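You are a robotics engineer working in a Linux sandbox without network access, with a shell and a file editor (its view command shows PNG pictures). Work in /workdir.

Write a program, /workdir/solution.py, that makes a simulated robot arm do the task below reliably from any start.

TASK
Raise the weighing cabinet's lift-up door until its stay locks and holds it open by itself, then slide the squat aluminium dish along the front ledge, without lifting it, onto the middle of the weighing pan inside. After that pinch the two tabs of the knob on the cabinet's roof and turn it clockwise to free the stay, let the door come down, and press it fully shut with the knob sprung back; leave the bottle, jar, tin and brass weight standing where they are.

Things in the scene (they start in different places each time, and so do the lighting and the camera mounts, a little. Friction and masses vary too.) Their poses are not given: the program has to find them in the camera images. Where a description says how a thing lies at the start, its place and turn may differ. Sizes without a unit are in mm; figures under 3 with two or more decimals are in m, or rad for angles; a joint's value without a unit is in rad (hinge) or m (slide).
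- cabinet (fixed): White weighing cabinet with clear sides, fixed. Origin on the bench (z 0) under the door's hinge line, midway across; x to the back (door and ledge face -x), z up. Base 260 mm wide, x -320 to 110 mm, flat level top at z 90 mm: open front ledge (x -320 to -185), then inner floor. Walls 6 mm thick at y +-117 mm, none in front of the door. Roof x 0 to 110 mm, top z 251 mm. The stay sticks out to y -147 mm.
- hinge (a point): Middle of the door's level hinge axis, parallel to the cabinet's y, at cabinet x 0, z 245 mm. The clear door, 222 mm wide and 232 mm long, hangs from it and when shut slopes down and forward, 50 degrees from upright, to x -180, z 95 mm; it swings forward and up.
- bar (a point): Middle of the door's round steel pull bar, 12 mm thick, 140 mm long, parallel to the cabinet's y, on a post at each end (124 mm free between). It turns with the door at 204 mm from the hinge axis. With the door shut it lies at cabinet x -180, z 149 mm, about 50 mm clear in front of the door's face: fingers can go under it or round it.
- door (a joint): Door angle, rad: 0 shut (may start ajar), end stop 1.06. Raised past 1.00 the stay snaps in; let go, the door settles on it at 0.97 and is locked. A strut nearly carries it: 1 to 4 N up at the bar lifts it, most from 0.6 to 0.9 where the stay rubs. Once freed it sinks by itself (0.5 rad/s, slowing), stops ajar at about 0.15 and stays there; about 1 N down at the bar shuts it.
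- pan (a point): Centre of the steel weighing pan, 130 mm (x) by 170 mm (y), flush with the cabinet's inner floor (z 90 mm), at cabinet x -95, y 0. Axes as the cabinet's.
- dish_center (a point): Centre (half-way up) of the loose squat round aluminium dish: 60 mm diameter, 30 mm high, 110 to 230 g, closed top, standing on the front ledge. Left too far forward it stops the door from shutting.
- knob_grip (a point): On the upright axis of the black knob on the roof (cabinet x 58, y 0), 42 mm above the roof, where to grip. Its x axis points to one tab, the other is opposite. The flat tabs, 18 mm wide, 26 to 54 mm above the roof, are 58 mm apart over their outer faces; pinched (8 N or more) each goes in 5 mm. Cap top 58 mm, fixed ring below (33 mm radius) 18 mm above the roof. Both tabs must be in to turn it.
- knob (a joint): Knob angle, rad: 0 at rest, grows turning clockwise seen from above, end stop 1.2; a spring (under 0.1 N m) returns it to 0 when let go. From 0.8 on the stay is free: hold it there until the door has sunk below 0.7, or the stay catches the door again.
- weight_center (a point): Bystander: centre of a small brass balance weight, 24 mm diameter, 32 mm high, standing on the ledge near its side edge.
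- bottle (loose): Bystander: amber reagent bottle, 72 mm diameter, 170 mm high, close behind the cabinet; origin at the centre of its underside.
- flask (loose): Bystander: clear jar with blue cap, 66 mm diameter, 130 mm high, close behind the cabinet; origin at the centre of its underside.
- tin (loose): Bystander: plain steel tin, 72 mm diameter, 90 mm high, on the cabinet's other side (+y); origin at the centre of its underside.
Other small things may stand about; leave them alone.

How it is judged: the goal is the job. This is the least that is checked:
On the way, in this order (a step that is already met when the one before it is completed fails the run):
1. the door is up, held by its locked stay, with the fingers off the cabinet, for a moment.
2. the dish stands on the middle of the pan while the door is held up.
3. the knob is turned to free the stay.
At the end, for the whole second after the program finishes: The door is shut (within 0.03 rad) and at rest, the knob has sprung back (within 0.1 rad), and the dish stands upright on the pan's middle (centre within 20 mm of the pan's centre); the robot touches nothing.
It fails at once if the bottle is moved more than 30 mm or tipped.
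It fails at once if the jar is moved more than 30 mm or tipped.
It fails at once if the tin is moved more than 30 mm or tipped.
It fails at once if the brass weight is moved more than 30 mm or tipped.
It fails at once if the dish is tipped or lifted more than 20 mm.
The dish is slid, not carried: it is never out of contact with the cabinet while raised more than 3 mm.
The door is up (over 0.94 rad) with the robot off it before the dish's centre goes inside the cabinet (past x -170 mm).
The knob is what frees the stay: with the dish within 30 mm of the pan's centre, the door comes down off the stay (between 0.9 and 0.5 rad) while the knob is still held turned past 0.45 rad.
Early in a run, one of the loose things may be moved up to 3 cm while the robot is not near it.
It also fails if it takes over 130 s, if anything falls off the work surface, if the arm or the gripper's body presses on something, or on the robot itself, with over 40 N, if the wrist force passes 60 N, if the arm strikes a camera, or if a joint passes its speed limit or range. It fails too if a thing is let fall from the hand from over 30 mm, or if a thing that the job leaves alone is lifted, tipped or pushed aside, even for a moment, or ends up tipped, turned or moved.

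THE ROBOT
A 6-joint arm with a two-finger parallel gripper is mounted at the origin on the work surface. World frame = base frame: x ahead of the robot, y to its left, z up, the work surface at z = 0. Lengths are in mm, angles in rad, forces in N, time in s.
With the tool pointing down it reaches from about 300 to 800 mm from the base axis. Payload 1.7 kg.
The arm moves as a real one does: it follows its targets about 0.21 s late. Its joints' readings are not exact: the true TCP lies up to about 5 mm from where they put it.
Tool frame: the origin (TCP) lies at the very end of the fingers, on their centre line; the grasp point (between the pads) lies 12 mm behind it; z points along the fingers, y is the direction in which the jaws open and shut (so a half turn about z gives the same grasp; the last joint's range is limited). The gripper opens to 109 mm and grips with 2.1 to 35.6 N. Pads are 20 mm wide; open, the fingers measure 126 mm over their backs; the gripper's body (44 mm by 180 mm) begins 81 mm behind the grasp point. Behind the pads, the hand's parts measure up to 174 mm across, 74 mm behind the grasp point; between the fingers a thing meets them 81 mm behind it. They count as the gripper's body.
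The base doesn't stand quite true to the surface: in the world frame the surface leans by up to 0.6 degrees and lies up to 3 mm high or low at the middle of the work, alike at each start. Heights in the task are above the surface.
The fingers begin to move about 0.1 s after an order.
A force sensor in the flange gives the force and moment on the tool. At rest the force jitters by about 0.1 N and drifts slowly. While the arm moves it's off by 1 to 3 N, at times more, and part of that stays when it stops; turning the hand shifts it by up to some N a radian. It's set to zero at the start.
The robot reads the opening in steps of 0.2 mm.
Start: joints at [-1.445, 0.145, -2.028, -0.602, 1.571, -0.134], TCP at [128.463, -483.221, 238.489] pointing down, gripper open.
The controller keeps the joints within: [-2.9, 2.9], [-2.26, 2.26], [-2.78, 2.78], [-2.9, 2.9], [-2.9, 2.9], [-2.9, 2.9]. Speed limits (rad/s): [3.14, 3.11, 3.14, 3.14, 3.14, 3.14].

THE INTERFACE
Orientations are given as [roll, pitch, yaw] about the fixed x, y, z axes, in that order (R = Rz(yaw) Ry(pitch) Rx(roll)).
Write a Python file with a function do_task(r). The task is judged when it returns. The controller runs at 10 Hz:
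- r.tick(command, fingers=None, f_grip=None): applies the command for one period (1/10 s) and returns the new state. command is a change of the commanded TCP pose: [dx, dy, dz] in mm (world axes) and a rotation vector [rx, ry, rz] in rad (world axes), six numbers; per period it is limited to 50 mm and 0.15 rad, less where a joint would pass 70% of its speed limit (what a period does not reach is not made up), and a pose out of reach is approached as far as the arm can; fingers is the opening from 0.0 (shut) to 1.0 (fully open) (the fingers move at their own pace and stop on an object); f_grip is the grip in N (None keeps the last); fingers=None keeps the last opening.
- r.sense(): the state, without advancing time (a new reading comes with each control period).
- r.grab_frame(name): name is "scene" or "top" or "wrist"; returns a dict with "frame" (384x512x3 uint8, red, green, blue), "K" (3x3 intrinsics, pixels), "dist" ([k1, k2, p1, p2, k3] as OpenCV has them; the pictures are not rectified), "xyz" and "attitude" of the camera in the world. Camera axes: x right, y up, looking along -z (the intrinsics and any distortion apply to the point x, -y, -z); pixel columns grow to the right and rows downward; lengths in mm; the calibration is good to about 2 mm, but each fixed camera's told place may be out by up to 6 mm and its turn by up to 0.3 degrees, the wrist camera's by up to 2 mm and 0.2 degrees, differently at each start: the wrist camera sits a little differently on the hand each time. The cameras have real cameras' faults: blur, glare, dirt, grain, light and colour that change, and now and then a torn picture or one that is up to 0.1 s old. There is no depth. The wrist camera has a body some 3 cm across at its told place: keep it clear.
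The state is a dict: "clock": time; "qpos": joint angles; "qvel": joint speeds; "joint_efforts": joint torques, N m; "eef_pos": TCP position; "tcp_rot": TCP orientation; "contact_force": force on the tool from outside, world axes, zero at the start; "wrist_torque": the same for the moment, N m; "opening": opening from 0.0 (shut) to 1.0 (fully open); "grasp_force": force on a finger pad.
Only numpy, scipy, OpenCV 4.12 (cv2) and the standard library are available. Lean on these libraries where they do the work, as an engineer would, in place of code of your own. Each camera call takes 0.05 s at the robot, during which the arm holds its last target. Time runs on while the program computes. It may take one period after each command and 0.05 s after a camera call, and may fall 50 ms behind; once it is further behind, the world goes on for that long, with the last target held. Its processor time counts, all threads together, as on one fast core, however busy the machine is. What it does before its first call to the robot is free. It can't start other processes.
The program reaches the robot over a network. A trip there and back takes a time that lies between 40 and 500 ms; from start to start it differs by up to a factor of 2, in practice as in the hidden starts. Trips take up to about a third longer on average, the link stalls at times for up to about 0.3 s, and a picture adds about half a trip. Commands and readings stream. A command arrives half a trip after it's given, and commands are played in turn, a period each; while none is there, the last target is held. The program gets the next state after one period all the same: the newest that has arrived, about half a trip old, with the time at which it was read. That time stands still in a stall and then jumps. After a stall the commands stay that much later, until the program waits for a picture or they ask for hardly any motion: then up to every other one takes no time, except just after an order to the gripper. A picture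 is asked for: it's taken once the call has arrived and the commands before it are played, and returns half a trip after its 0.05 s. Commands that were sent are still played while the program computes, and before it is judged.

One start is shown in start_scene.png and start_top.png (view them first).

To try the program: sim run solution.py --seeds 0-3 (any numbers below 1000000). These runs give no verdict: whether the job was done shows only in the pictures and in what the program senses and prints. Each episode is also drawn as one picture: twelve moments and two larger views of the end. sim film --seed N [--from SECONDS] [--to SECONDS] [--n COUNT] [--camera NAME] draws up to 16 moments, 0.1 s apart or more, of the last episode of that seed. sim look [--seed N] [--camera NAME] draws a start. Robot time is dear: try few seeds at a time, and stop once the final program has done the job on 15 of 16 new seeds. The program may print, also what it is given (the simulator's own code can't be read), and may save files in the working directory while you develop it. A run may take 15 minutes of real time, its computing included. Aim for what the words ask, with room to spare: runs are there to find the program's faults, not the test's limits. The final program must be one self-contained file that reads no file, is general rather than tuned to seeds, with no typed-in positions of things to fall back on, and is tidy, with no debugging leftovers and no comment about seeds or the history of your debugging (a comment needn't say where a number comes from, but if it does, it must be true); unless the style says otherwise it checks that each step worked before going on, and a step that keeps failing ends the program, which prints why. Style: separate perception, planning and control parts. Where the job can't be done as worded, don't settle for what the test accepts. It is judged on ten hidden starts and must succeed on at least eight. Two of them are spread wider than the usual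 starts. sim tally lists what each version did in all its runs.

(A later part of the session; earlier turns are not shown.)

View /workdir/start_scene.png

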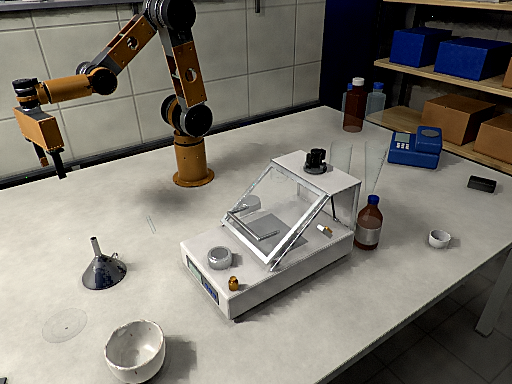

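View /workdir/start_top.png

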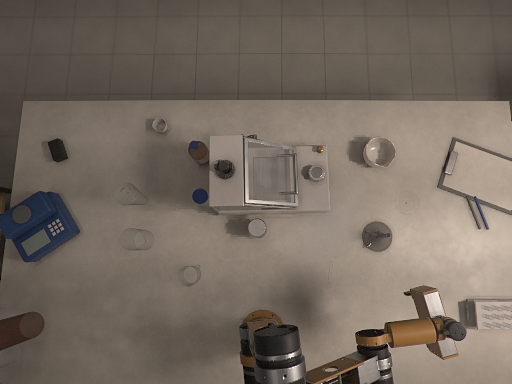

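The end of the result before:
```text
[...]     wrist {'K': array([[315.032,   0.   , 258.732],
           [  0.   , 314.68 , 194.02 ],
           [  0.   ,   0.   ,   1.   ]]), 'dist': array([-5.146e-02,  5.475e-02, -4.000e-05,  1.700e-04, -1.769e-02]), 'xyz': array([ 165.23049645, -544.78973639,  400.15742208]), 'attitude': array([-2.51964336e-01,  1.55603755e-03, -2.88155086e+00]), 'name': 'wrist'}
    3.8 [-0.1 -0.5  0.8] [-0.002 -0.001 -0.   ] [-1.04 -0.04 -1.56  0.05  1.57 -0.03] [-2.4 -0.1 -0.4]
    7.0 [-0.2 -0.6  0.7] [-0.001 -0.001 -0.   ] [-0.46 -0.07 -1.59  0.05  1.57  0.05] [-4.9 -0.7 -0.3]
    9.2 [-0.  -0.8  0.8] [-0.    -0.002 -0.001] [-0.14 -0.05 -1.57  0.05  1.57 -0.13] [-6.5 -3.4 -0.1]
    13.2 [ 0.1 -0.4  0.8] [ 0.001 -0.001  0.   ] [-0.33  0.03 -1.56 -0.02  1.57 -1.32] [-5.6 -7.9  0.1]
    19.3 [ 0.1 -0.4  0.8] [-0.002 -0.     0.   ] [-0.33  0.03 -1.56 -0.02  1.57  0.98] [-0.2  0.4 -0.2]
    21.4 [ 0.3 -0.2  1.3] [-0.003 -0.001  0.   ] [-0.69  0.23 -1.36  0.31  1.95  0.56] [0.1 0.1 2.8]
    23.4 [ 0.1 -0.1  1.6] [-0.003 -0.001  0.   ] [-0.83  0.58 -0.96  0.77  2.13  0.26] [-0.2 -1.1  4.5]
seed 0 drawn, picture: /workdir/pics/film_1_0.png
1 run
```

```bash
cd /workdir; python3 -c "
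import cv2,numpy as np,pickle
from scipy.spatial.transform import Rotation as Rot
np.set_printoptions(precision=3,suppress=True)
log,fr=pickle.load(open('data/ex1.pkl','rb'))
W=[f for f in fr if f['name']=='wrist']
for f in W:
  s=f['state'];R=Rot.from_euler('xyz',s['tcp_rot'])
  print(R.inv().apply(f['xyz']-s['eef_pos']),(R.inv()*Rot.from_euler('xyz',f['attitude'])).as_matrix().ravel())
I=[f['frame'][...,::-1] for f in W[1:]]+[f['frame'][...,::-1] for f in fr if f['name']=='scene'][1:]
cv2.imwrite('a.png',np.vstack([np.hstack(I[i:i+3]) for i in (0,3,6)]))
print([round(s['clock'],2) for s in log[:40]])
"
```

View /workdir/a.png

View /workdir/pics/film_1_0.png

```text
[  69.085  -19.692 -162.595] [ 0.     0.969  0.247  1.    -0.001  0.001  0.001  0.247 -0.969]
[  69.078  -19.66  -162.636] [ 0.     0.969  0.247  1.    -0.     0.001  0.001  0.247 -0.969]
[  69.078  -19.66  -162.582] [ 0.     0.969  0.248  1.    -0.     0.001  0.001  0.248 -0.969]
[  69.07   -19.638 -162.644] [ 0.     0.969  0.247  1.    -0.     0.001  0.001  0.247 -0.969]
[  69.09   -19.708 -162.643] [ 0.     0.969  0.247  1.    -0.001  0.001  0.001  0.247 -0.969]
[  69.079  -19.7   -162.636] [ 0.     0.969  0.247  1.    -0.001  0.001  0.001  0.247 -0.969]
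[  68.95   -19.795 -162.692] [ 0.001  0.969  0.247  1.    -0.001  0.001  0.001  0.247 -0.969]
[  68.982  -19.734 -162.637] [ 0.     0.969  0.247  1.    -0.001  0.001  0.001  0.247 -0.969]
[1.08, 1.18, 1.28, 1.38, 1.48, 1.58, 1.68, 1.79, 1.88, 1.98, 2.09, 2.18, 2.28, 2.37, 2.48, 2.58, 2.68, 2.78, 2.88, 2.99, 3.08, 3.18, 3.28, 3.38, 3.48, 3.58, 3.68, 3.78, 4.25, 4.36, 4.46, 4.55, 4.66, 4.74, 4.86, 4.95, 5.06, 5.16, 5.26, 5.36]
```

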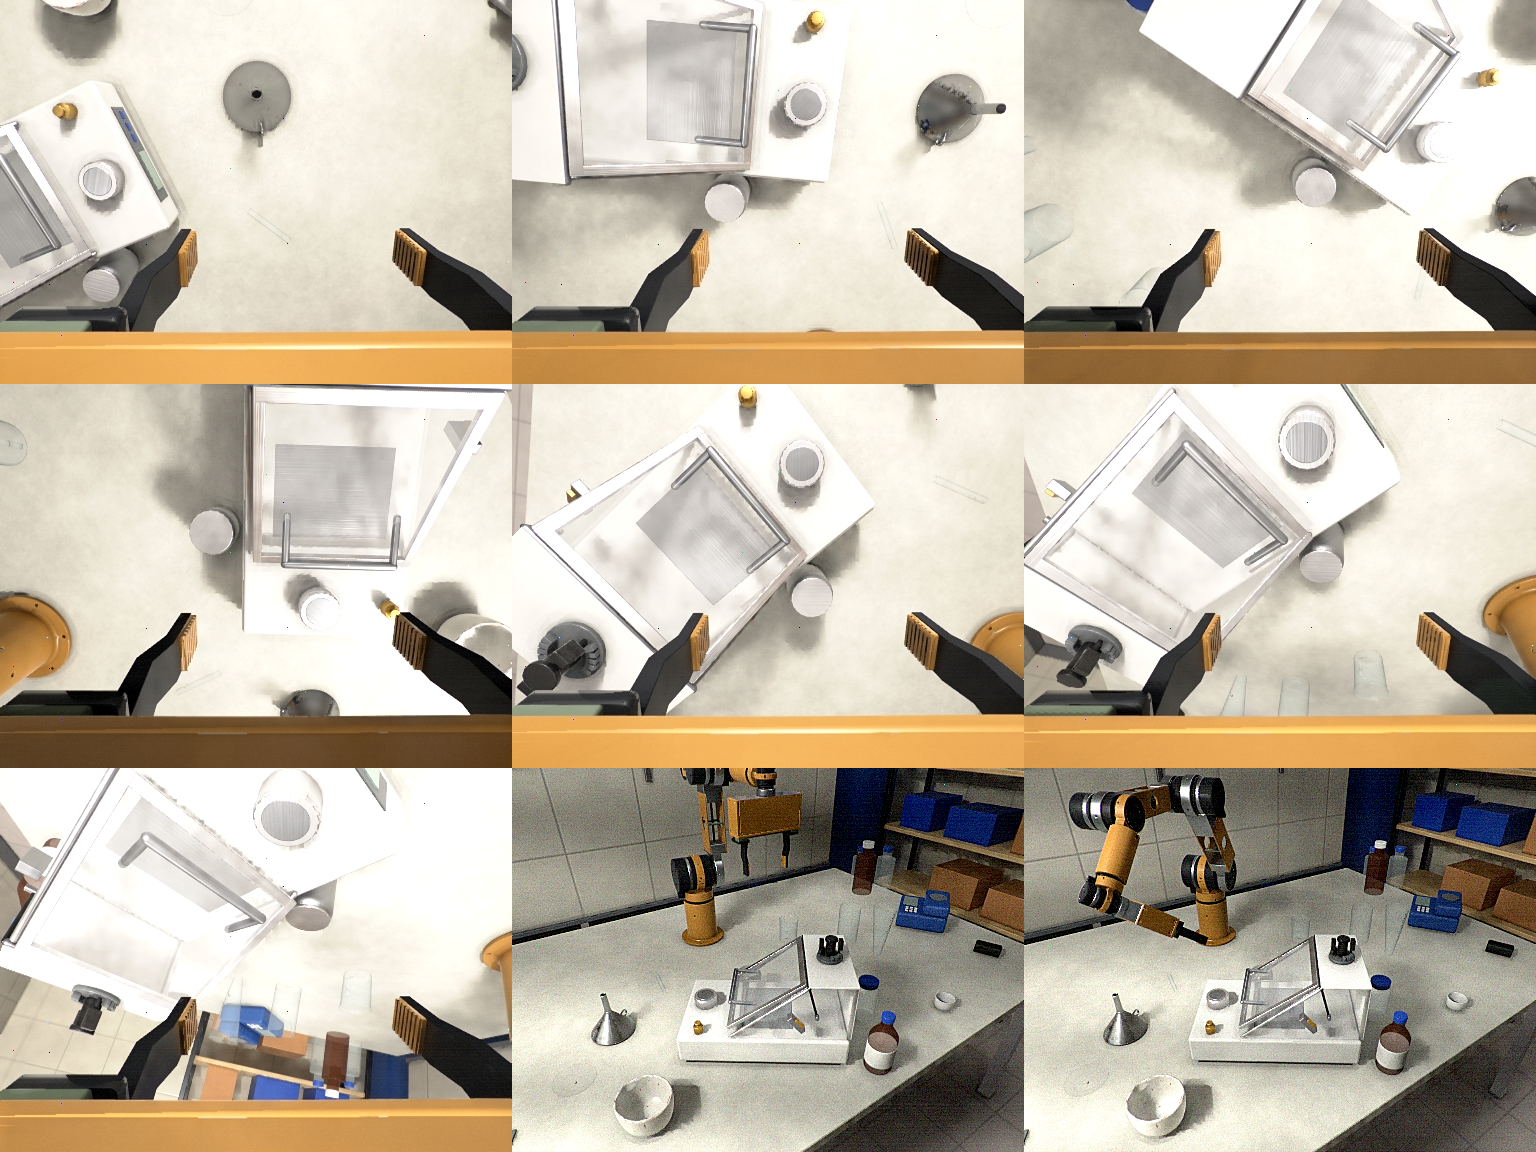

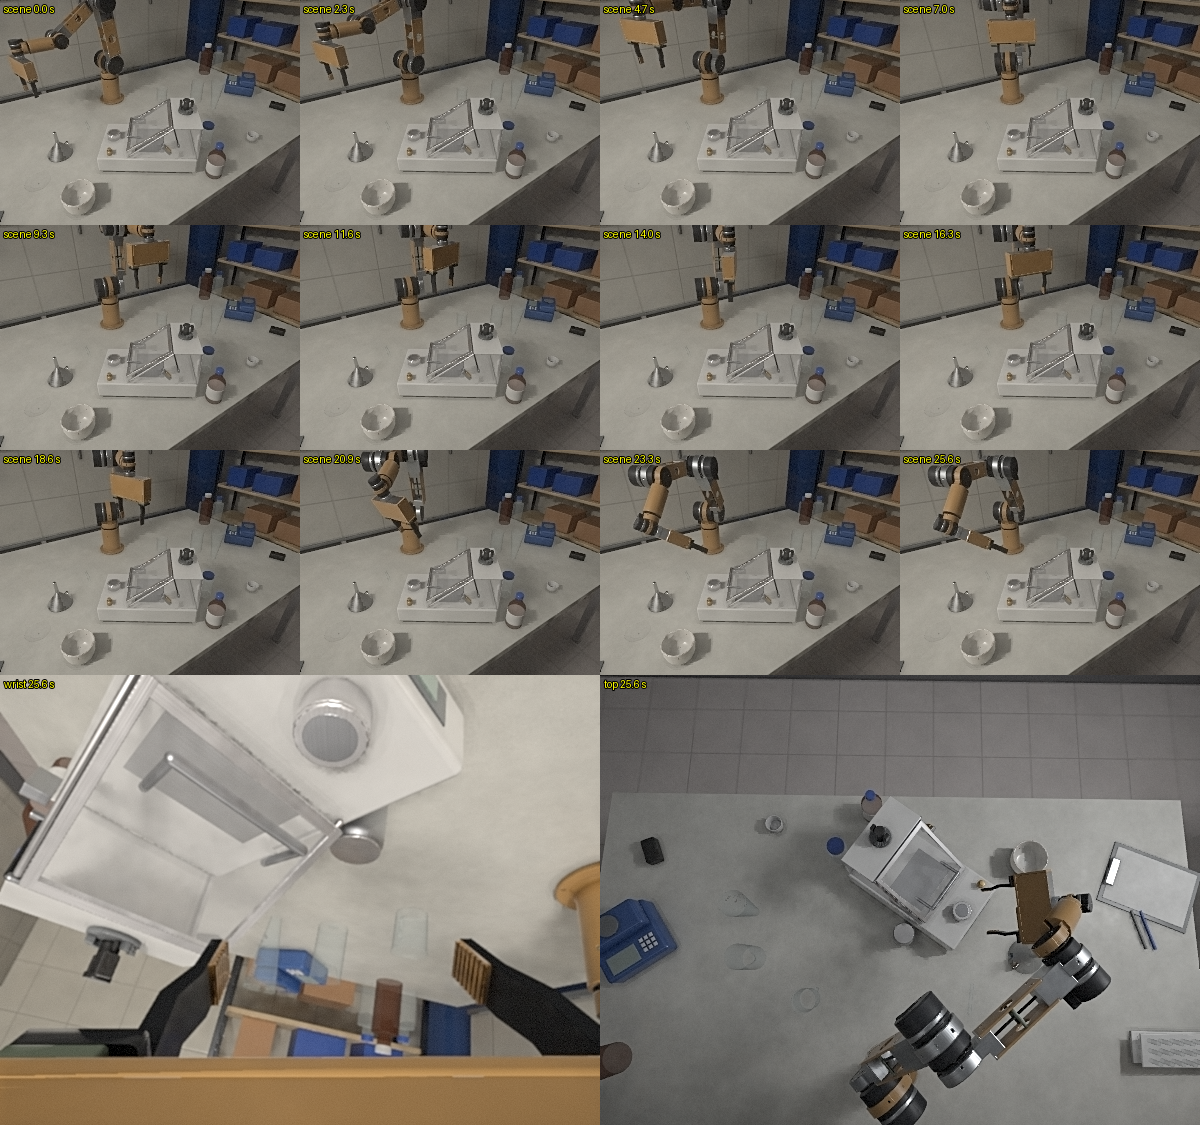

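```bash
cd /workdir; cat > dev/fk.py <<'E'
import numpy as np,pickle
from scipy.spatial.transform import Rotation as Rot
from scipy.optimize import least_squares
np.set_printoptions(precision=3,suppress=True,linewidth=150)
log,fr=pickle.load(open('data/ex1.pkl','rb'))
Q=np.array([s['qpos'] for s in log]);P=np.array([s['eef_pos'] for s in log]);R=Rot.from_euler('xyz',[s['tcp_rot'] for s in log])
def fk(x,Q):
    Rr=Rot.identity(len(Q));p=np.zeros((len(Q),3))
    for i in range(6):
        w=x[6*i:6*i+3];w=w/np.linalg.norm(w);c=x[6*i+3:6*i+6]
        Ri=Rot.from_rotvec(Q[:,i:i+1]*w)
        p=p+Rr.apply(c-Ri.apply(c));Rr=Rr*Ri
    return p+Rr.apply(x[36:39]),Rr*Rot.from_rotvec(x[39:42])
def res(x):
    p,r=fk(x,Q);return np.r_[(p-P).ravel(),300*(r*R.inv()).as_rotvec().ravel(),[1e-5*x[6*i+3:6*i+6]@x[6*i:6*i+3] for i in range(6)],[np.linalg.norm(x[6*i:6*i+3])-1 for i in range(6)]]
best=None
rng=np.random.default_rng(0)
for t in range(12):
    x=np.r_[np.concatenate([np.r_[rng.normal(size=3),rng.normal(size=3)*100+[0,0,400]] for i in range(6)]),0,0,900,rng.normal(size=3)]
    x[:6]=[0,0,1,0,0,0];x[6:9]=[0,1,0];x[12:15]=[0,-1,0];x[18:21]=[0,1,0]
    s=least_squares(res,x,max_nfev=60,x_scale='jac')
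    print(s.cost)
    if best is None or s.cost<best.cost:best=s
    if s.cost<5:break
x=best.x
for i in range(6):
    w=x[6*i:6*i+3];c=x[6*i+3:6*i+6];print(w,c-w*(w@c))
print(x[36:39],Rot.from_rotvec(x[39:]).as_matrix())
E
python3 dev/fk.py
```

```text
1.9881129071374015e-23
[-0.  0.  1.] [0. 0. 0.]
[0. 1. 0.] [ -0.    -0.   270.63]
[-0. -1.  0.] [ -0.     0.   631.46]
[ 0.  1. -0.] [ -0.     0.   922.31]
[0. 0. 1.] [-0.   66.82 -0.  ]
[ 0. -1.  0.] [  -0.      0.   1126.06]
[  -0.   -157.59 1126.06] [[ 0. -1.  0.]
 [ 0. -0. -1.]
 [ 1.  0.  0.]]
```

```bash
cd /workdir; python3 -c "
import cv2,numpy as np,pickle
log,fr=pickle.load(open('data/ex1.pkl','rb'))
print([(i,f['name']) for i,f in enumerate(fr)])
for n,i in (('a',9),('b',4)):
  cv2.imwrite(n+'.png',cv2.resize(fr[i]['frame'][...,::-1],None,fx=3,fy=3,interpolation=cv2.INTER_CUBIC))
cv2.imwrite('c.png',cv2.resize(cv2.imread('pics/look_6.png')[150:370,110:370],None,fx=5,fy=5,interpolation=cv2.INTER_CUBIC))
"
```

View /workdir/a.png

View /workdir/b.png

View /workdir/c.png

```text
[(0, 'top'), (1, 'scene'), (2, 'wrist'), (3, 'wrist'), (4, 'wrist'), (5, 'wrist'), (6, 'top'), (7, 'scene'), (8, 'wrist'), (9, 'wrist'), (10, 'wrist'), (11, 'wrist'), (12, 'scene')]
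```

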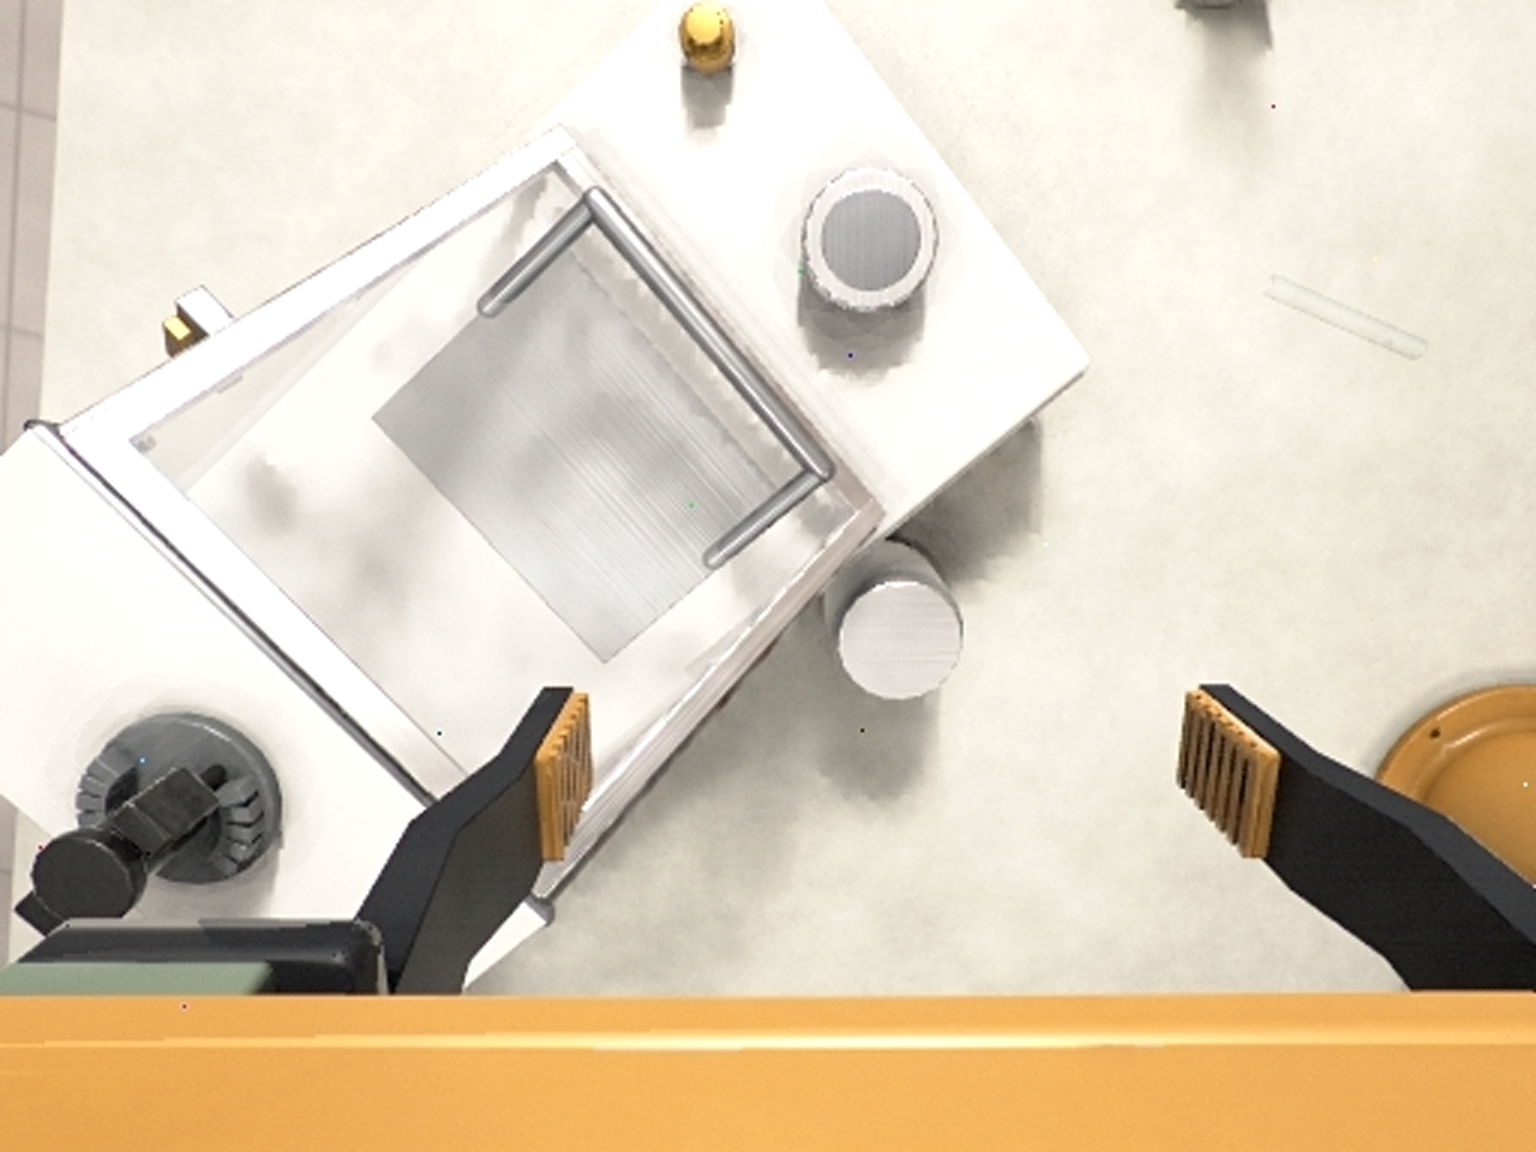

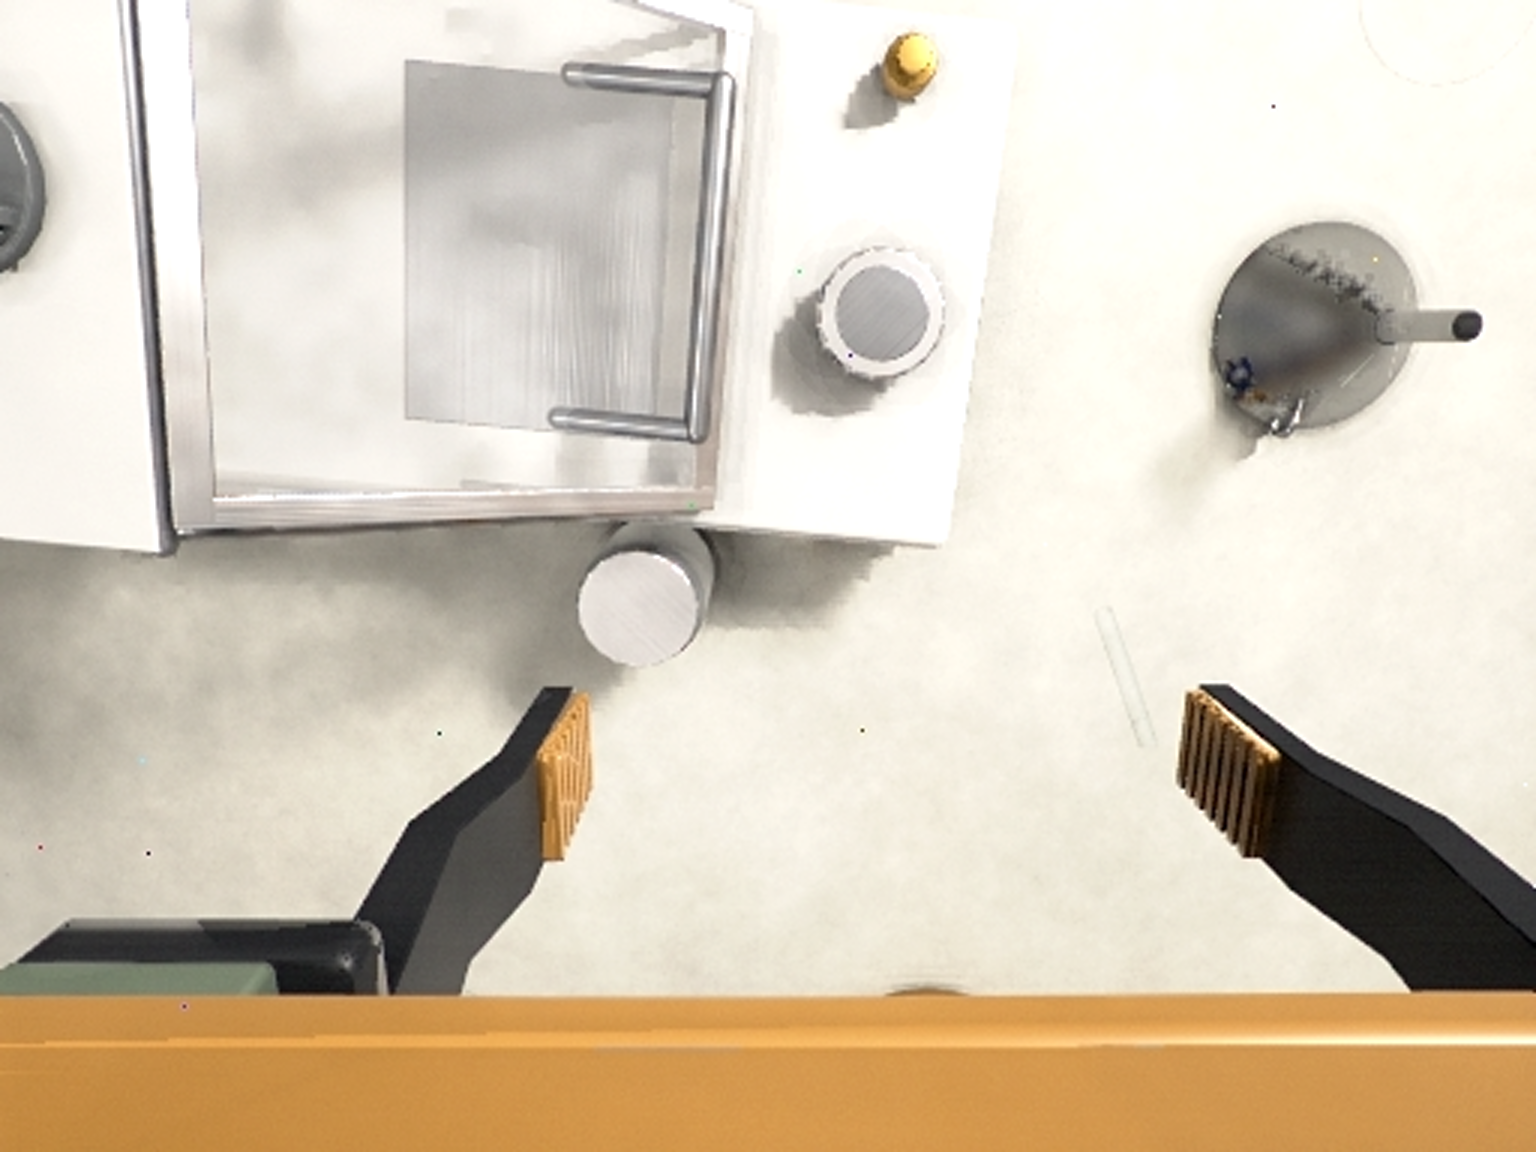

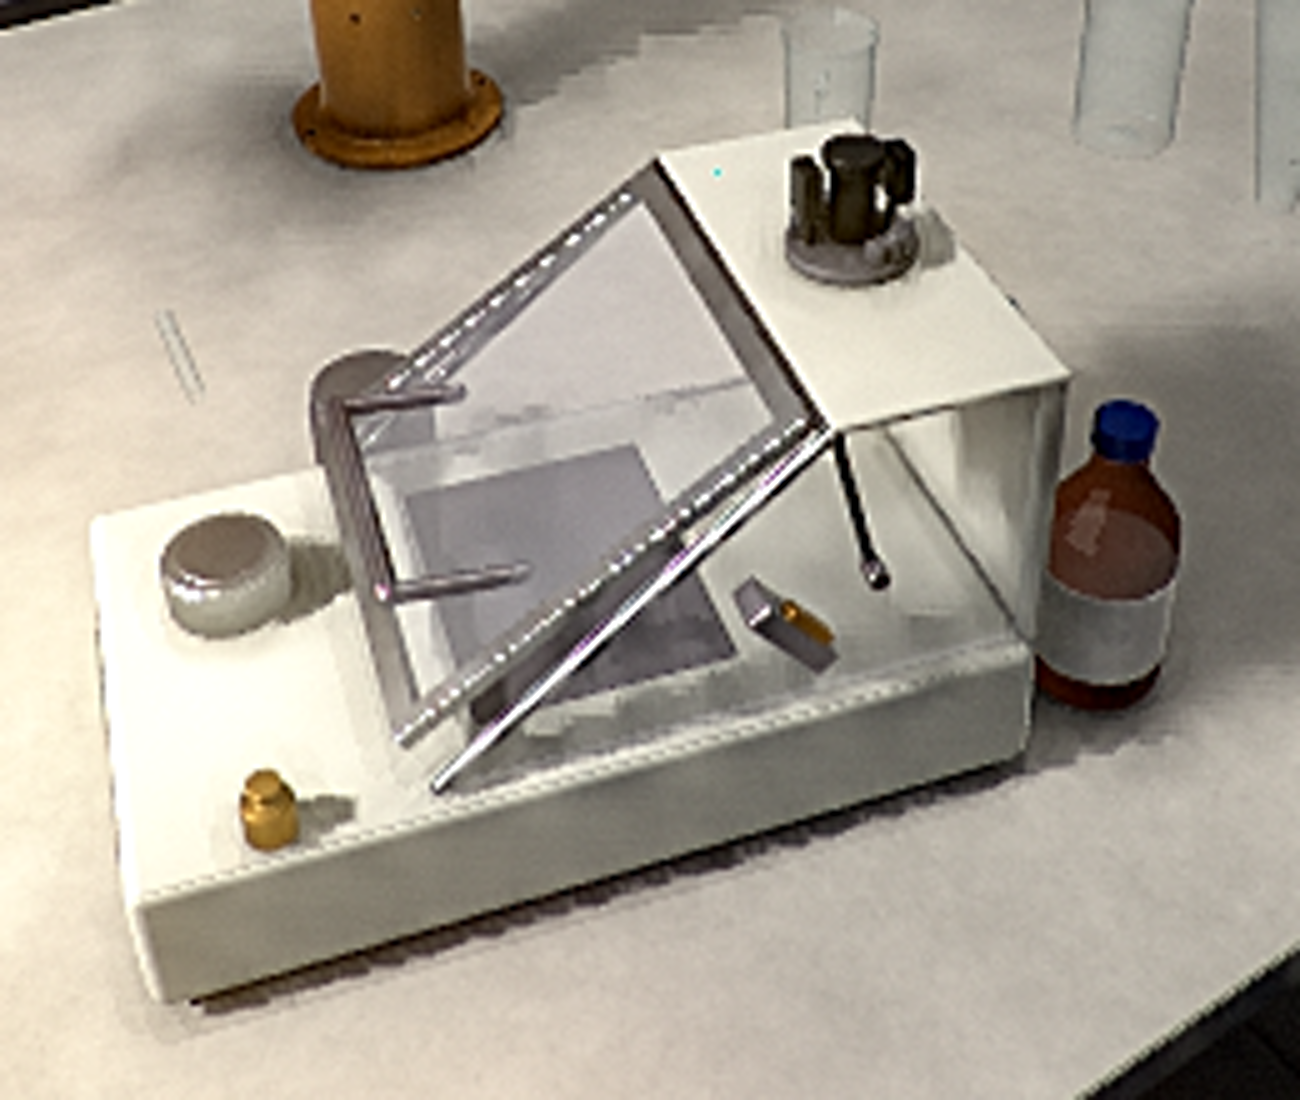

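```bash
cd /workdir; cat > dev/tri.py <<'E'
import cv2,numpy as np,pickle
from scipy.spatial.transform import Rotation as Rot
np.set_printoptions(precision=1,suppress=True)
log,fr=pickle.load(open('data/ex1.pkl','rb'))
def ray(f,p):
    p=(np.array(p,float)+.5)/3-.5
    u=cv2.undistortPoints(p.reshape(1,1,2),f['K'],f['dist']).ravel()
    d=Rot.from_euler('xyz',f['attitude']).apply([u[0],-u[1],-1]);return f['xyz'],d/np.linalg.norm(d)
def tri(a,b):
    A=0;B=0
    for o,d in (ray(fr[9],a),ray(fr[4],b)):
        M=np.eye(3)-np.outer(d,d);A=A+M;B=B+M@o
    return np.linalg.solve(A,B)
def onz(f,p,z):
    o,d=ray(f,p);return o+d*(z-o[2])/d[2]
a=onz(fr[9],(372,417),90);b=onz(fr[9],(605,662),90);print(a,b,np.linalg.norm(a-b))
ey=(b-a)/np.linalg.norm(b-a);ex=np.cross(ey,[0,0,1]);O=(a+b)/2+30*ex-[0,0,90];R=np.c_[ex,ey,[0,0,1]]
print(O,np.degrees(np.arctan2(ex[1],ex[0])))
for n,p,q in [('pan',(372,417),(405,60)),('pan',(605,662),(406,418)),('bar',(594,197),(722,82)),('bar',(826,468),(697,433)),('foot',(487,310),(568,74)),('foot',(712,562),(556,417)),('hinge',(548,915),(167,550)),('base',(1090,365),(946,544)),('tip',(562,125),(752,8)),('tip',(878,500),(714,508)),('dish',(870,240),(882,313))]:
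    print(n,(tri(p,q)-O)@R)
for n,f,p,z in [('base',9,(1090,365),90),('dishdisc',9,(821,240),120),('dishdisc',9,(920,240),120),('hinge',9,(30,425),245),('hinge',9,(548,915),245),('cap',9,(85,873),309),('cap',9,(34,873),309),('cap',9,(136,873),309)]:print(n,(onz(fr[f],p,z)-O)@R)
E
python3 dev/tri.py
```

```text
[723.9 -75.9  90. ] [583.4  20.   90. ] 170.1587495991458
[670.5  -3.1   0. ] 55.68859023518295
pan [   0.5 -103.3    8.3]
pan [-11.   92.   38.9]
bar [-187.4  -73.1  149.4]
bar [-187.6   74.5  155.2]
foot [-120.7  -72.1  142.1]
foot [-121.1   74.1  146. ]
hinge [ 14.5 131.8 222.3]
base [-325.6  136.5   51.6]
tip [-196.  -110.6  121.4]
tip [-189.9  135.5  -14.9]
dish [-271.1   12.9   89.2]
base [-315.9  128.5   90. ]
dishdisc [-250.3   -0.7  120. ]
dishdisc [-283.7   28.1  120. ]
hinge [   2.4 -125.2  245. ]
hinge [  0.  124.5 245. ]
cap [ 57.    0.6 309. ]
cap [ 68.9  -9.6 309. ]
cap [ 45.1  10.9 309. ]
```

```bash
cd /workdir; cat > dev/p1.py <<'E'
import cv2
import numpy as np
from scipy import ndimage, optimize
from scipy.spatial.transform import Rotation as Rot
cv2.setNumThreads(1)

FLOOR_Z, ROOF_Z = 90.0, 251.0
HINGE = np.array([0.0, 0.0, 245.0])
BAR = np.array([-180.0, 0.0, 149.0])
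PAN = np.array([-95.0, 0.0, FLOOR_Z])
KNOB = np.array([58.0, 0.0, ROOF_Z])
JAW_SPAN = 109.0

def unit(v):
    return v / np.linalg.norm(v, axis=-1, keepdims=True)

def swing(points, door):
    return HINGE + Rot.from_rotvec([0, door, 0]).apply(points - HINGE)

class Cabinet:
    def __init__(self, params):
        self.params = np.array(params, float)
        self.origin = self.params[:3]
        self.yaw, self.door = self.params[5], self.params[6]
        self.axes = Rot.from_euler("xyz", self.params[3:6]).as_matrix()
    def world(self, points):
        return np.asarray(points, float) @ self.axes.T + self.origin

class View:
    def __init__(self, shot, state=None):
        self.K = np.asarray(shot["K"], float)
        self.eye = np.asarray(shot["xyz"], float)
        self.axes = Rot.from_euler("xyz", shot["attitude"]).as_matrix() * [1, -1, -1]
        self.rgb = rgb = cv2.undistort(shot["frame"], self.K, np.asarray(shot["dist"], float))
        grey = rgb.astype(np.float32).mean(axis=2)
        self.tone = cv2.GaussianBlur(np.log(grey + 0.25 * np.median(grey) + 1).astype(np.float32), (0, 0), 0.7)
        self.state = state
    def project(self, points):
        p = (points - self.eye) @ self.axes
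        return p[..., :2] / np.maximum(p[..., 2:], 1.0) * self.K.diagonal()[:2] + self.K[:2, 2]
    def sample(self, image, pixels):
        flat = pixels.reshape(-1, 2)
        return ndimage.map_coordinates(image, flat.T[::-1], order=1, mode="nearest").reshape(pixels.shape[:-1])
    def sees(self, points):
        px = self.project(points)
        ok = np.all((px > 6) & (px < np.array(self.tone.shape[::-1]) - 7), axis=-1)
        if self.state is not None:
            hand = Rot.from_euler("xyz", self.state["tcp_rot"]).as_matrix()
            eye, ray = (self.eye - self.state["eef_pos"]) @ hand, (points - self.eye) @ hand
            at_tips = eye - ray * eye[2] / ray[..., 2:]
            x, y = at_tips[..., 0], np.abs(at_tips[..., 1])
            gap = self.state["opening"] * JAW_SPAN
            ok &= (x > 15) | ((x > -45) & (y < gap / 2 - 5) & (gap > 60))
        return ok

# edges: rows of [start(3), end(3), offset radius, polarity, on_door]
def edge(a, b, dark=0, radius=0.0, door=0, piece=28.0):
    a, b = np.array(a, float), np.array(b, float)
    p = np.linspace(a, b, max(1, round(np.linalg.norm(b - a) / piece)) + 1)
    return np.c_[p[:-1], p[1:], np.tile([radius, dark, door], (len(p) - 1, 1))]
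def rod(a, b, radius, door=0):
    return np.r_[edge(a, b, 1, radius, door), edge(b, a, 1, radius, door)]
def loop(corners, dark=0, door=0):
    return np.concatenate([edge(a, b, dark, door=door) for a, b in zip(corners, np.roll(corners, -1, axis=0))])
def rectangle(x0, x1, y, z):
    return np.array([[x0, -y, z], [x1, -y, z], [x1, y, z], [x0, y, z]], float)
def circle(centre, radius, n=24):
    a = np.arange(n) * 2 * np.pi / n
    return centre + radius * np.c_[np.cos(a), np.sin(a), 0 * a]
def on_door(along, y, out=0.0):
    s, c = np.sin(np.radians(50)), np.cos(np.radians(50))
    return HINGE + [-s * along - c * out, y, -c * along + s * out]

PARTS = dict(
    pan=loop(rectangle(-160, -30, 85, FLOOR_Z), dark=1),
    base=loop(rectangle(-319, 109, 129, FLOOR_Z-1)),
    roof=np.r_[edge([5,-120,ROOF_Z],[110,-120,ROOF_Z]),edge([110,-120,ROOF_Z],[110,120,ROOF_Z]),edge([110,120,ROOF_Z],[5,120,ROOF_Z])],
    hinge=rod(HINGE-[0,115,0],HINGE+[0,115,0],4.0),
    ring=loop(circle(KNOB+[0,0,8],33),dark=1),
    bar=rod(BAR-[0,60,0],BAR+[0,60,0],6.0,1),
    posts=np.concatenate([rod(BAR+[10,y,-4],BAR+[58,y,-22],5.0,1) for y in(-70,70)]),
    frame=loop(np.array([on_door(8,-111,3),on_door(232,-111,3),on_door(232,111,3),on_door(8,111,3)]),door=1),
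    window=loop(np.array([on_door(22,-100,3),on_door(222,-100,3),on_door(222,100,3),on_door(22,100,3)]),door=1),
    walls=np.concatenate([edge(on_door(10,y),on_door(232,y)) for y in(-117,117)]),
)
def place(edges, cab, view):
    ends = edges[:, :6].reshape(-1, 2, 3).copy()
    moving = edges[:, 8] > 0
    ends[moving] = swing(ends[moving].reshape(-1, 3), cab.door).reshape(-1, 2, 3)
    ends = cab.world(ends)
    side = unit(np.cross(ends[:, 0] - view.eye, ends[:, 1] - ends[:, 0]))
    return ends + (edges[:, 6:7] * side)[:, None]
def draw(view, cab, edges, z=3):
    im=cv2.resize(view.rgb[...,::-1],None,fx=z,fy=z,interpolation=cv2.INTER_CUBIC)
    e=place(edges,cab,view)
    for (a,b),ok in zip((view.project(e)+.5)*z-.5,view.sees(e).all(1)):
        if ok:
            for t in (.2,.5,.8): cv2.circle(im,tuple(np.round((a+(b-a)*t)*16).astype(int).tolist()),20,(0,0,255),-1,cv2.LINE_AA,4)
    return im
E
cat > dev/t1.py <<'E'
import sys;sys.path.insert(0,'dev')
from p1 import *
import pickle
log,fr=pickle.load(open('data/ex1.pkl','rb'))
cab=Cabinet([670.5,-3.1,0,0,0,np.radians(55.69),0.08])
E=np.concatenate(list(PARTS.values()))
I=[draw(View(fr[i],fr[i]['state']),cab,E,2) for i in (9,8,10,11)]
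cv2.imwrite('a.png',np.vstack([np.hstack(I[:2]),np.hstack(I[2:])]))
E
python3 dev/t1.py
```

View /workdir/a.png

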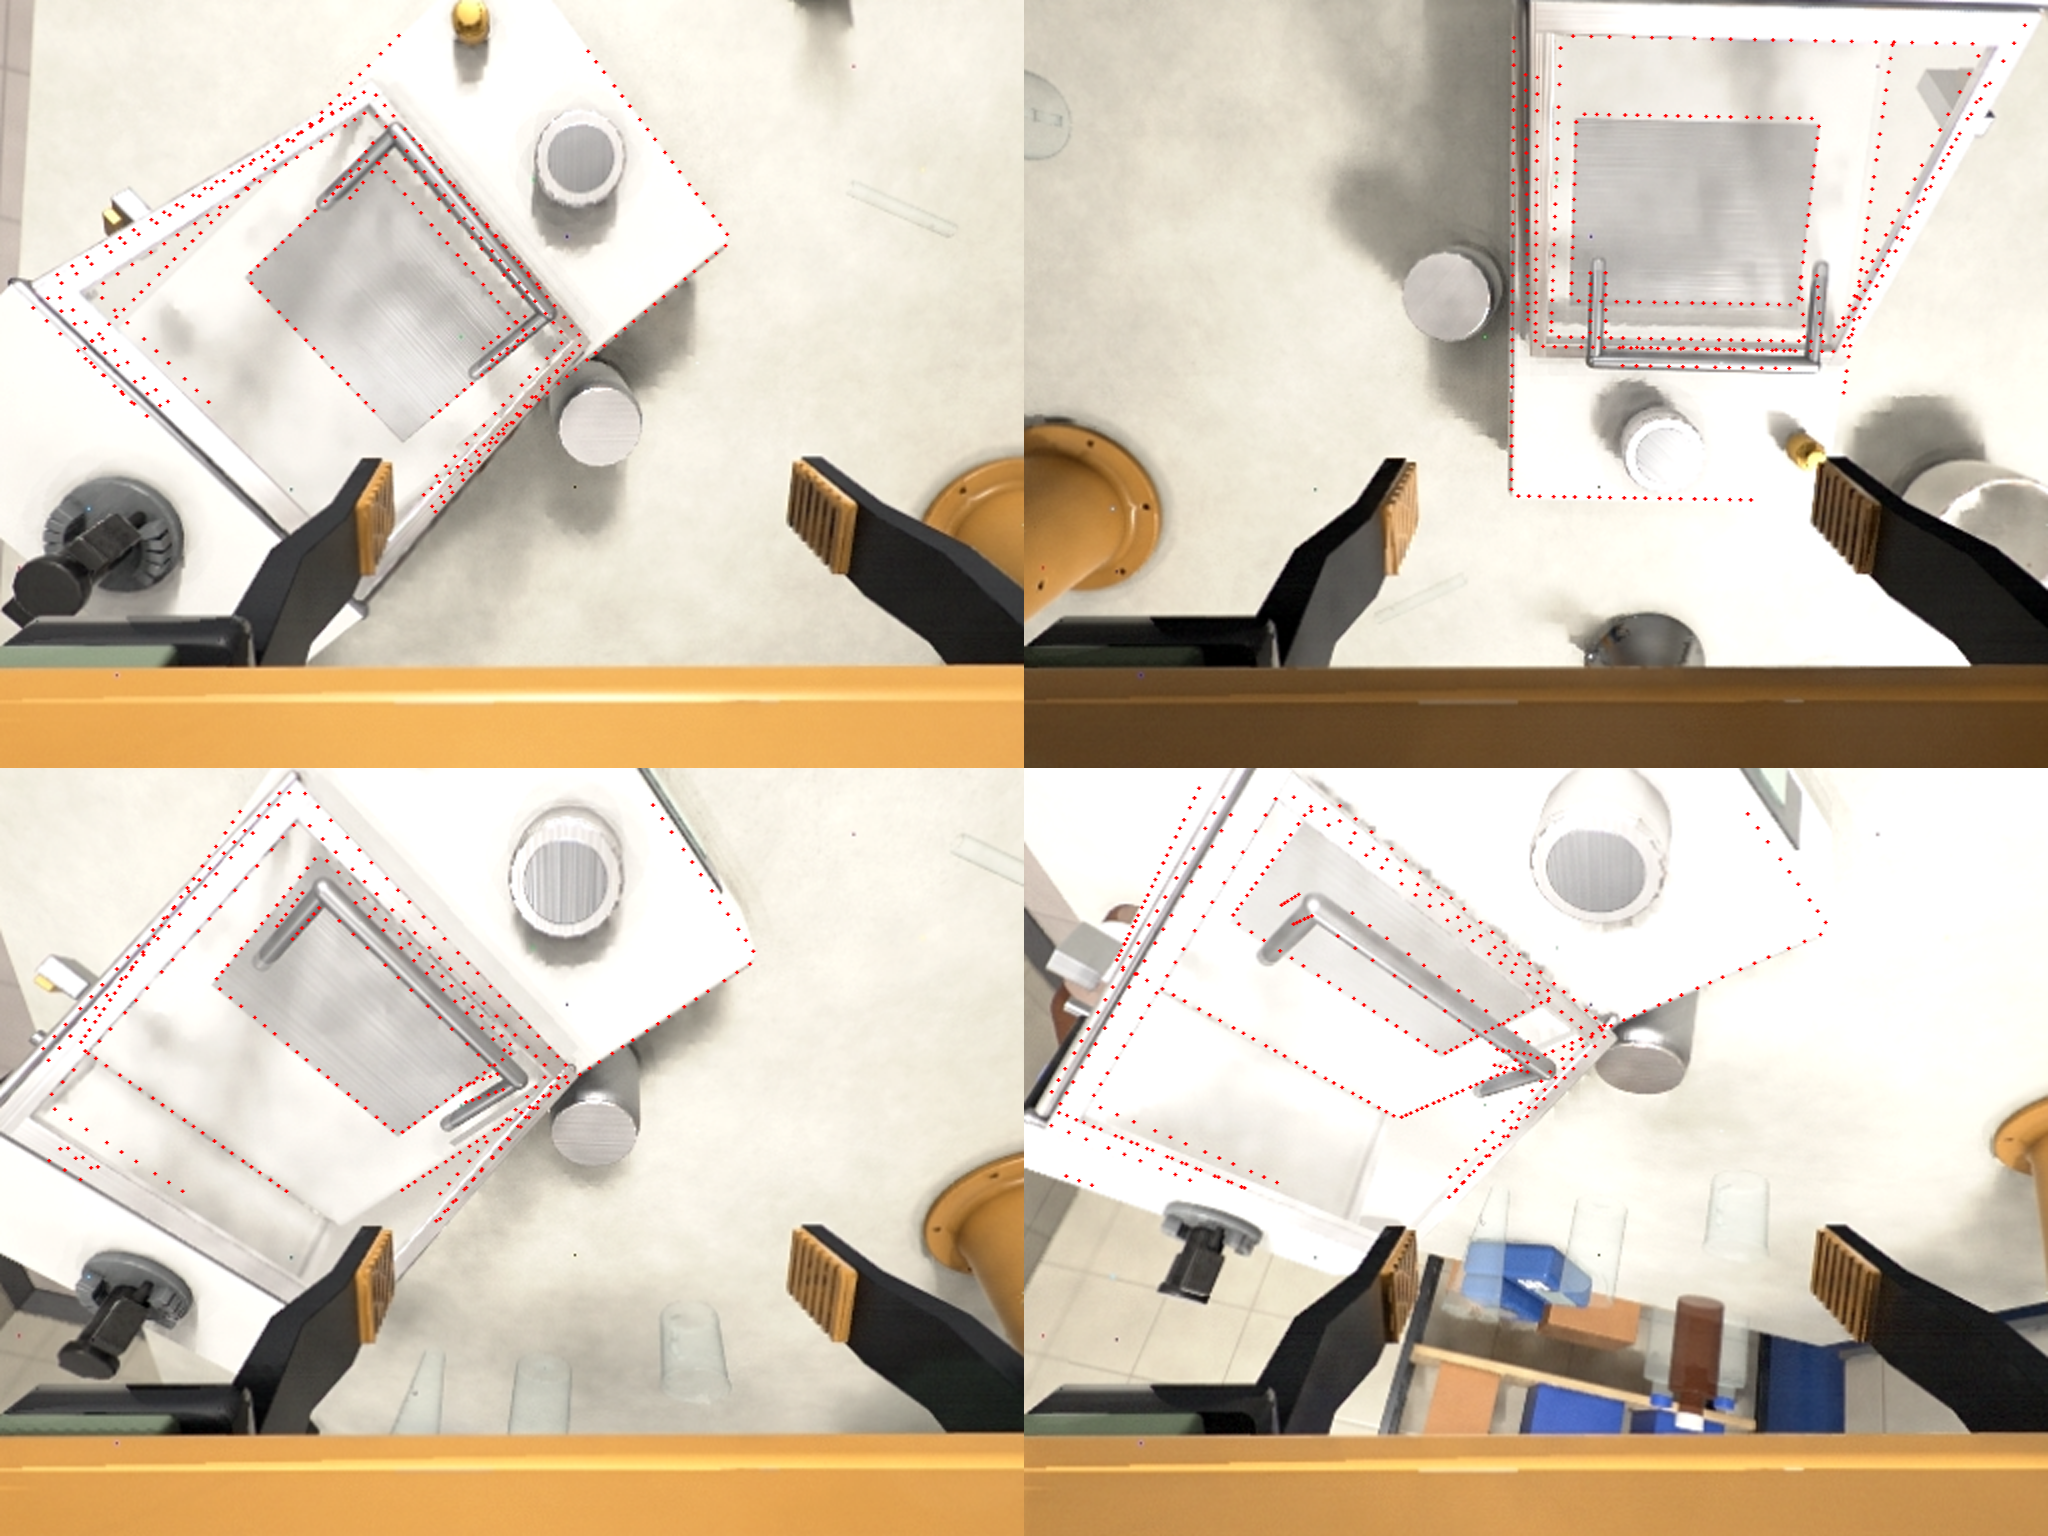

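```bash
cd /workdir; cat >> dev/p1.py <<'E'

def knob_candidates(views, count=4):
    grid = np.stack(np.meshgrid(np.arange(150, 950, 4.0), np.arange(-600, 600, 4.0), [ROOF_Z + 25], indexing="ij"), -1)[:, :, 0]
    scores = []
    for view in views:
        px = view.project(grid)
        size = 14 * view.K[0, 0] / np.linalg.norm(grid.mean(axis=(0, 1)) - view.eye)
        core = cv2.GaussianBlur(view.tone, (0, 0), size)
        around = cv2.GaussianBlur(view.tone, (0, 0), 3 * size)
        scores.append(view.sample(around - core, px) * view.sees(grid))
    score = np.min(scores, axis=0)
    peaks = np.argwhere(score == ndimage.maximum_filter(score, 15))
    peaks = peaks[np.argsort(-score[tuple(peaks.T)])[:count]]
    return grid[tuple(peaks.T)]

def line_maps(view, bins=8):
    gx, gy = (cv2.Sobel(view.tone, cv2.CV_32F, *d) for d in ((1, 0), (0, 1)))
    floor = 2 * np.median(np.hypot(gx, gy))
    maps = []
    for a in np.arange(bins) * np.pi / bins:
        across, along = np.abs(gx * np.cos(a) + gy * np.sin(a)), np.abs(gy * np.cos(a) - gx * np.sin(a))
        maps.append(cv2.GaussianBlur(((across - along) / (across + along + floor)).astype(np.float32), (0, 0), 1.2))
    return np.array(maps)

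def search_cabinet(views, E):
    maps = [line_maps(v) for v in views]
    shifts = np.array([[x, y, 0] for x in (-8,-4,0,4,8) for y in (-8,-4,0,4,8)], float)
    yaws = np.radians(np.arange(0, 360, 2.0))
    turns = Rot.from_euler("z", yaws[:, None]).as_matrix()
    ends = np.einsum("aij,nkj->anki", turns, E[:, :6].reshape(-1, 2, 3) - KNOB)
    out=[]
    for knob in knob_candidates(views):
        foot = np.r_[knob[:2], ROOF_Z]
        score = 0
        for view, lines in zip(views, maps):
            px = view.project(ends + foot)
            d = px[:, :, 1] - px[:, :, 0]
            k = np.round(np.arctan2(d[..., 0], -d[..., 1]) / np.pi * len(lines)).astype(int) % len(lines)
            at = px.mean(axis=2) + (view.project(foot + shifts) - view.project(foot))[:, None, None]
            col, row = np.moveaxis(np.clip(np.round(at).astype(int), 0, np.array(lines.shape[:0:-1]) - 1), -1, 0)
            score = score + lines[k, row, col].mean(axis=-1) / len(views)
        s, a = np.unravel_index(score.argmax(), score.shape)
        far=np.abs((yaws-yaws[a]+np.pi)%(2*np.pi)-np.pi)>.2
        out.append((score[s, a], score[:,far].max(), Cabinet([*(foot + shifts[s] - turns[a] @ KNOB), 0, 0, yaws[a], 0.05])))
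    out.sort(key=lambda t:-t[0])
    return out

def match_edges(view, cab, edges, reach):
    ends = place(edges, cab, view)
    px = view.project(ends)
    d = px[:, 1] - px[:, 0]
    normal = unit(d[:, ::-1] * [-1, 1])
    offsets = np.arange(-reach - 1, reach + 1.01, 0.5)
    along = px[:, :1] + np.linspace(0.05, 0.95, 8)[:, None] * d[:, None]
    profile = view.sample(view.tone, along[:, :, None] + offsets[:, None] * normal[:, None, None]).mean(axis=1)
    slope = profile[:, 2:] - profile[:, :-2]
    offsets = offsets[1:-1]
    slope = np.where(edges[:, 7:8] != 0, slope * edges[:, 7:8], np.abs(slope))
    inner = slope[:, 1:-1]
    peak = (inner >= slope[:, :-2]) & (inner > slope[:, 2:]) & (inner>0)
    k = 1 + np.argmax(peak * np.sqrt(np.abs(inner)) * np.exp(-0.5 * (offsets[1:-1] / reach) ** 2), axis=1)
    rows = np.arange(len(k))
    a, b, c = slope[rows, k - 1], slope[rows, k], slope[rows, k + 1]
    found = offsets[k] + 0.25 * (a - c) / np.minimum(a - 2 * b + c, -1e-9)
    weight = np.clip(b / 0.04, 0, 1) * peak.any(axis=1) * view.sees(ends).all(axis=1)
    keep = weight > 0.15
    return edges[keep], (px.mean(axis=1) + found[:, None] * normal)[keep], normal[keep], weight[keep]

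def fit(views, cab, edges, slack, reaches):
    start = cab.params
    slack=np.array(slack,float)
    for reach in reaches:
        matches = [match_edges(v, cab, edges, reach) for v in views]
        def misfit(x):
            trial = Cabinet(start + x * slack)
            return np.concatenate([w * np.sum((v.project(place(e, trial, v)).mean(axis=1) - px) * n, axis=1) for v, (e, px, n, w) in zip(views, matches)])
        scale=0.15*reach+.1
        def cost(x):
            e=misfit(x)/scale
            return np.r_[np.sign(e)*np.sqrt(np.log1p(e*e)),x]
        x = optimize.least_squares(cost, (cab.params - start) / slack, max_nfev=8,method='trf').x
        cab = Cabinet(start + x * slack)
    return cab, misfit(x)
E
cat > dev/t2.py <<'E'
import sys;sys.path.insert(0,'dev')
from p1 import *
import pickle,time
np.set_printoptions(precision=3,suppress=True,linewidth=150)
log,fr=pickle.load(open('data/ex1.pkl','rb'))
E=np.concatenate([PARTS[k] for k in('pan','base','roof','hinge','walls')])
V=[View(fr[0]),View(fr[1])]
t=time.time();o=search_cabinet(V,E);print(time.time()-t)
for a,b,c in o:print(a,b,c.params)
for i in range(1,13,2):
    W=[View(dict(fr[j],frame=cv2.imread(f'pics/look_{i+j}.png')[...,::-1].copy())) for j in(0,1)]
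    o=search_cabinet(W,E);print([(round(float(a),3),round(float(b),3)) for a,b,c in o],o[0][2].params)
E=np.concatenate([PARTS[k] for k in('pan','base','hinge','bar','ring')])
cab=Cabinet([670.5,-3.1,0,0,0,np.radians(55.69),0.08])
for i in(4,5,8,9,10,11):
    t=time.time();c,e=fit([View(fr[i],fr[i]['state'])],cab,E,[10,10,4,.008,.008,.05,.1],(6,4,2.5,1.5));print(c.params,len(e),np.median(abs(e)),time.time()-t)
E
python3 dev/t2.py
```

```text
0.19067978858947754
0.329176 0.12281987 [667.908  -6.923   0.      0.      0.      0.942   0.05 ]
0.080450594 0.06325818 [ 527.705 -132.292    0.       0.       0.       3.805    0.05 ]
0.07689763 0.05731142 [ 124.223 -505.727    0.       0.       0.       0.384    0.05 ]
0.04847104 0.04797803 [ 452.    -120.       0.       0.       0.       3.142    0.05 ]
[(0.249, 0.151), (0.079, 0.072), (0.07, 0.065), (0.059, 0.057)] [555.976  46.035   0.      0.      0.      1.536   0.05 ]
[(0.298, 0.138), (0.079, 0.064), (0.067, 0.054), (0.064, 0.048)] [653.    -98.229   0.      0.      0.      1.047   0.05 ]
[(0.255, 0.141), (0.097, 0.08), (0.096, 0.085), (0.089, 0.07)] [ 671.969 -100.277    0.       0.       0.       1.326    0.05 ]
[(0.225, 0.111), (0.076, 0.071), (0.053, 0.05), (0.05, 0.037)] [631.265  98.813   0.      0.      0.      1.012   0.05 ]
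[(0.228, 0.153), (0.057, 0.057), (0.049, 0.048), (0.038, 0.037)] [688.273 -17.777   0.      0.      0.      1.187   0.05 ]
[(0.239, 0.092), (0.074, 0.064), (0.071, 0.064), (0.068, 0.065)] [624.273 -13.777   0.      0.      0.      1.187   0.05 ]
[667.85   -2.649  -4.068   0.001   0.006   0.978   0.089] 60 0.21753071986806666 0.03944087028503418
[668.842  -2.354   7.708  -0.001  -0.022   0.966   0.061] 40 0.10632291313877879 0.035479068756103516
[669.654  -6.731  -3.283   0.008   0.007   0.967   0.091] 50 0.13949214113435154 0.03655743598937988
[671.012  -3.026   3.464  -0.004  -0.002   0.968   0.082] 54 0.14090881935360905 0.036630868911743164
[671.113  -2.295   2.441  -0.004  -0.008   0.972   0.095] 52 0.12420893432082286 0.037415266036987305
[669.857   1.791  -1.239   0.005   0.006   0.985   0.06 ] 49 0.2022239232894491 0.038523197174072266
```

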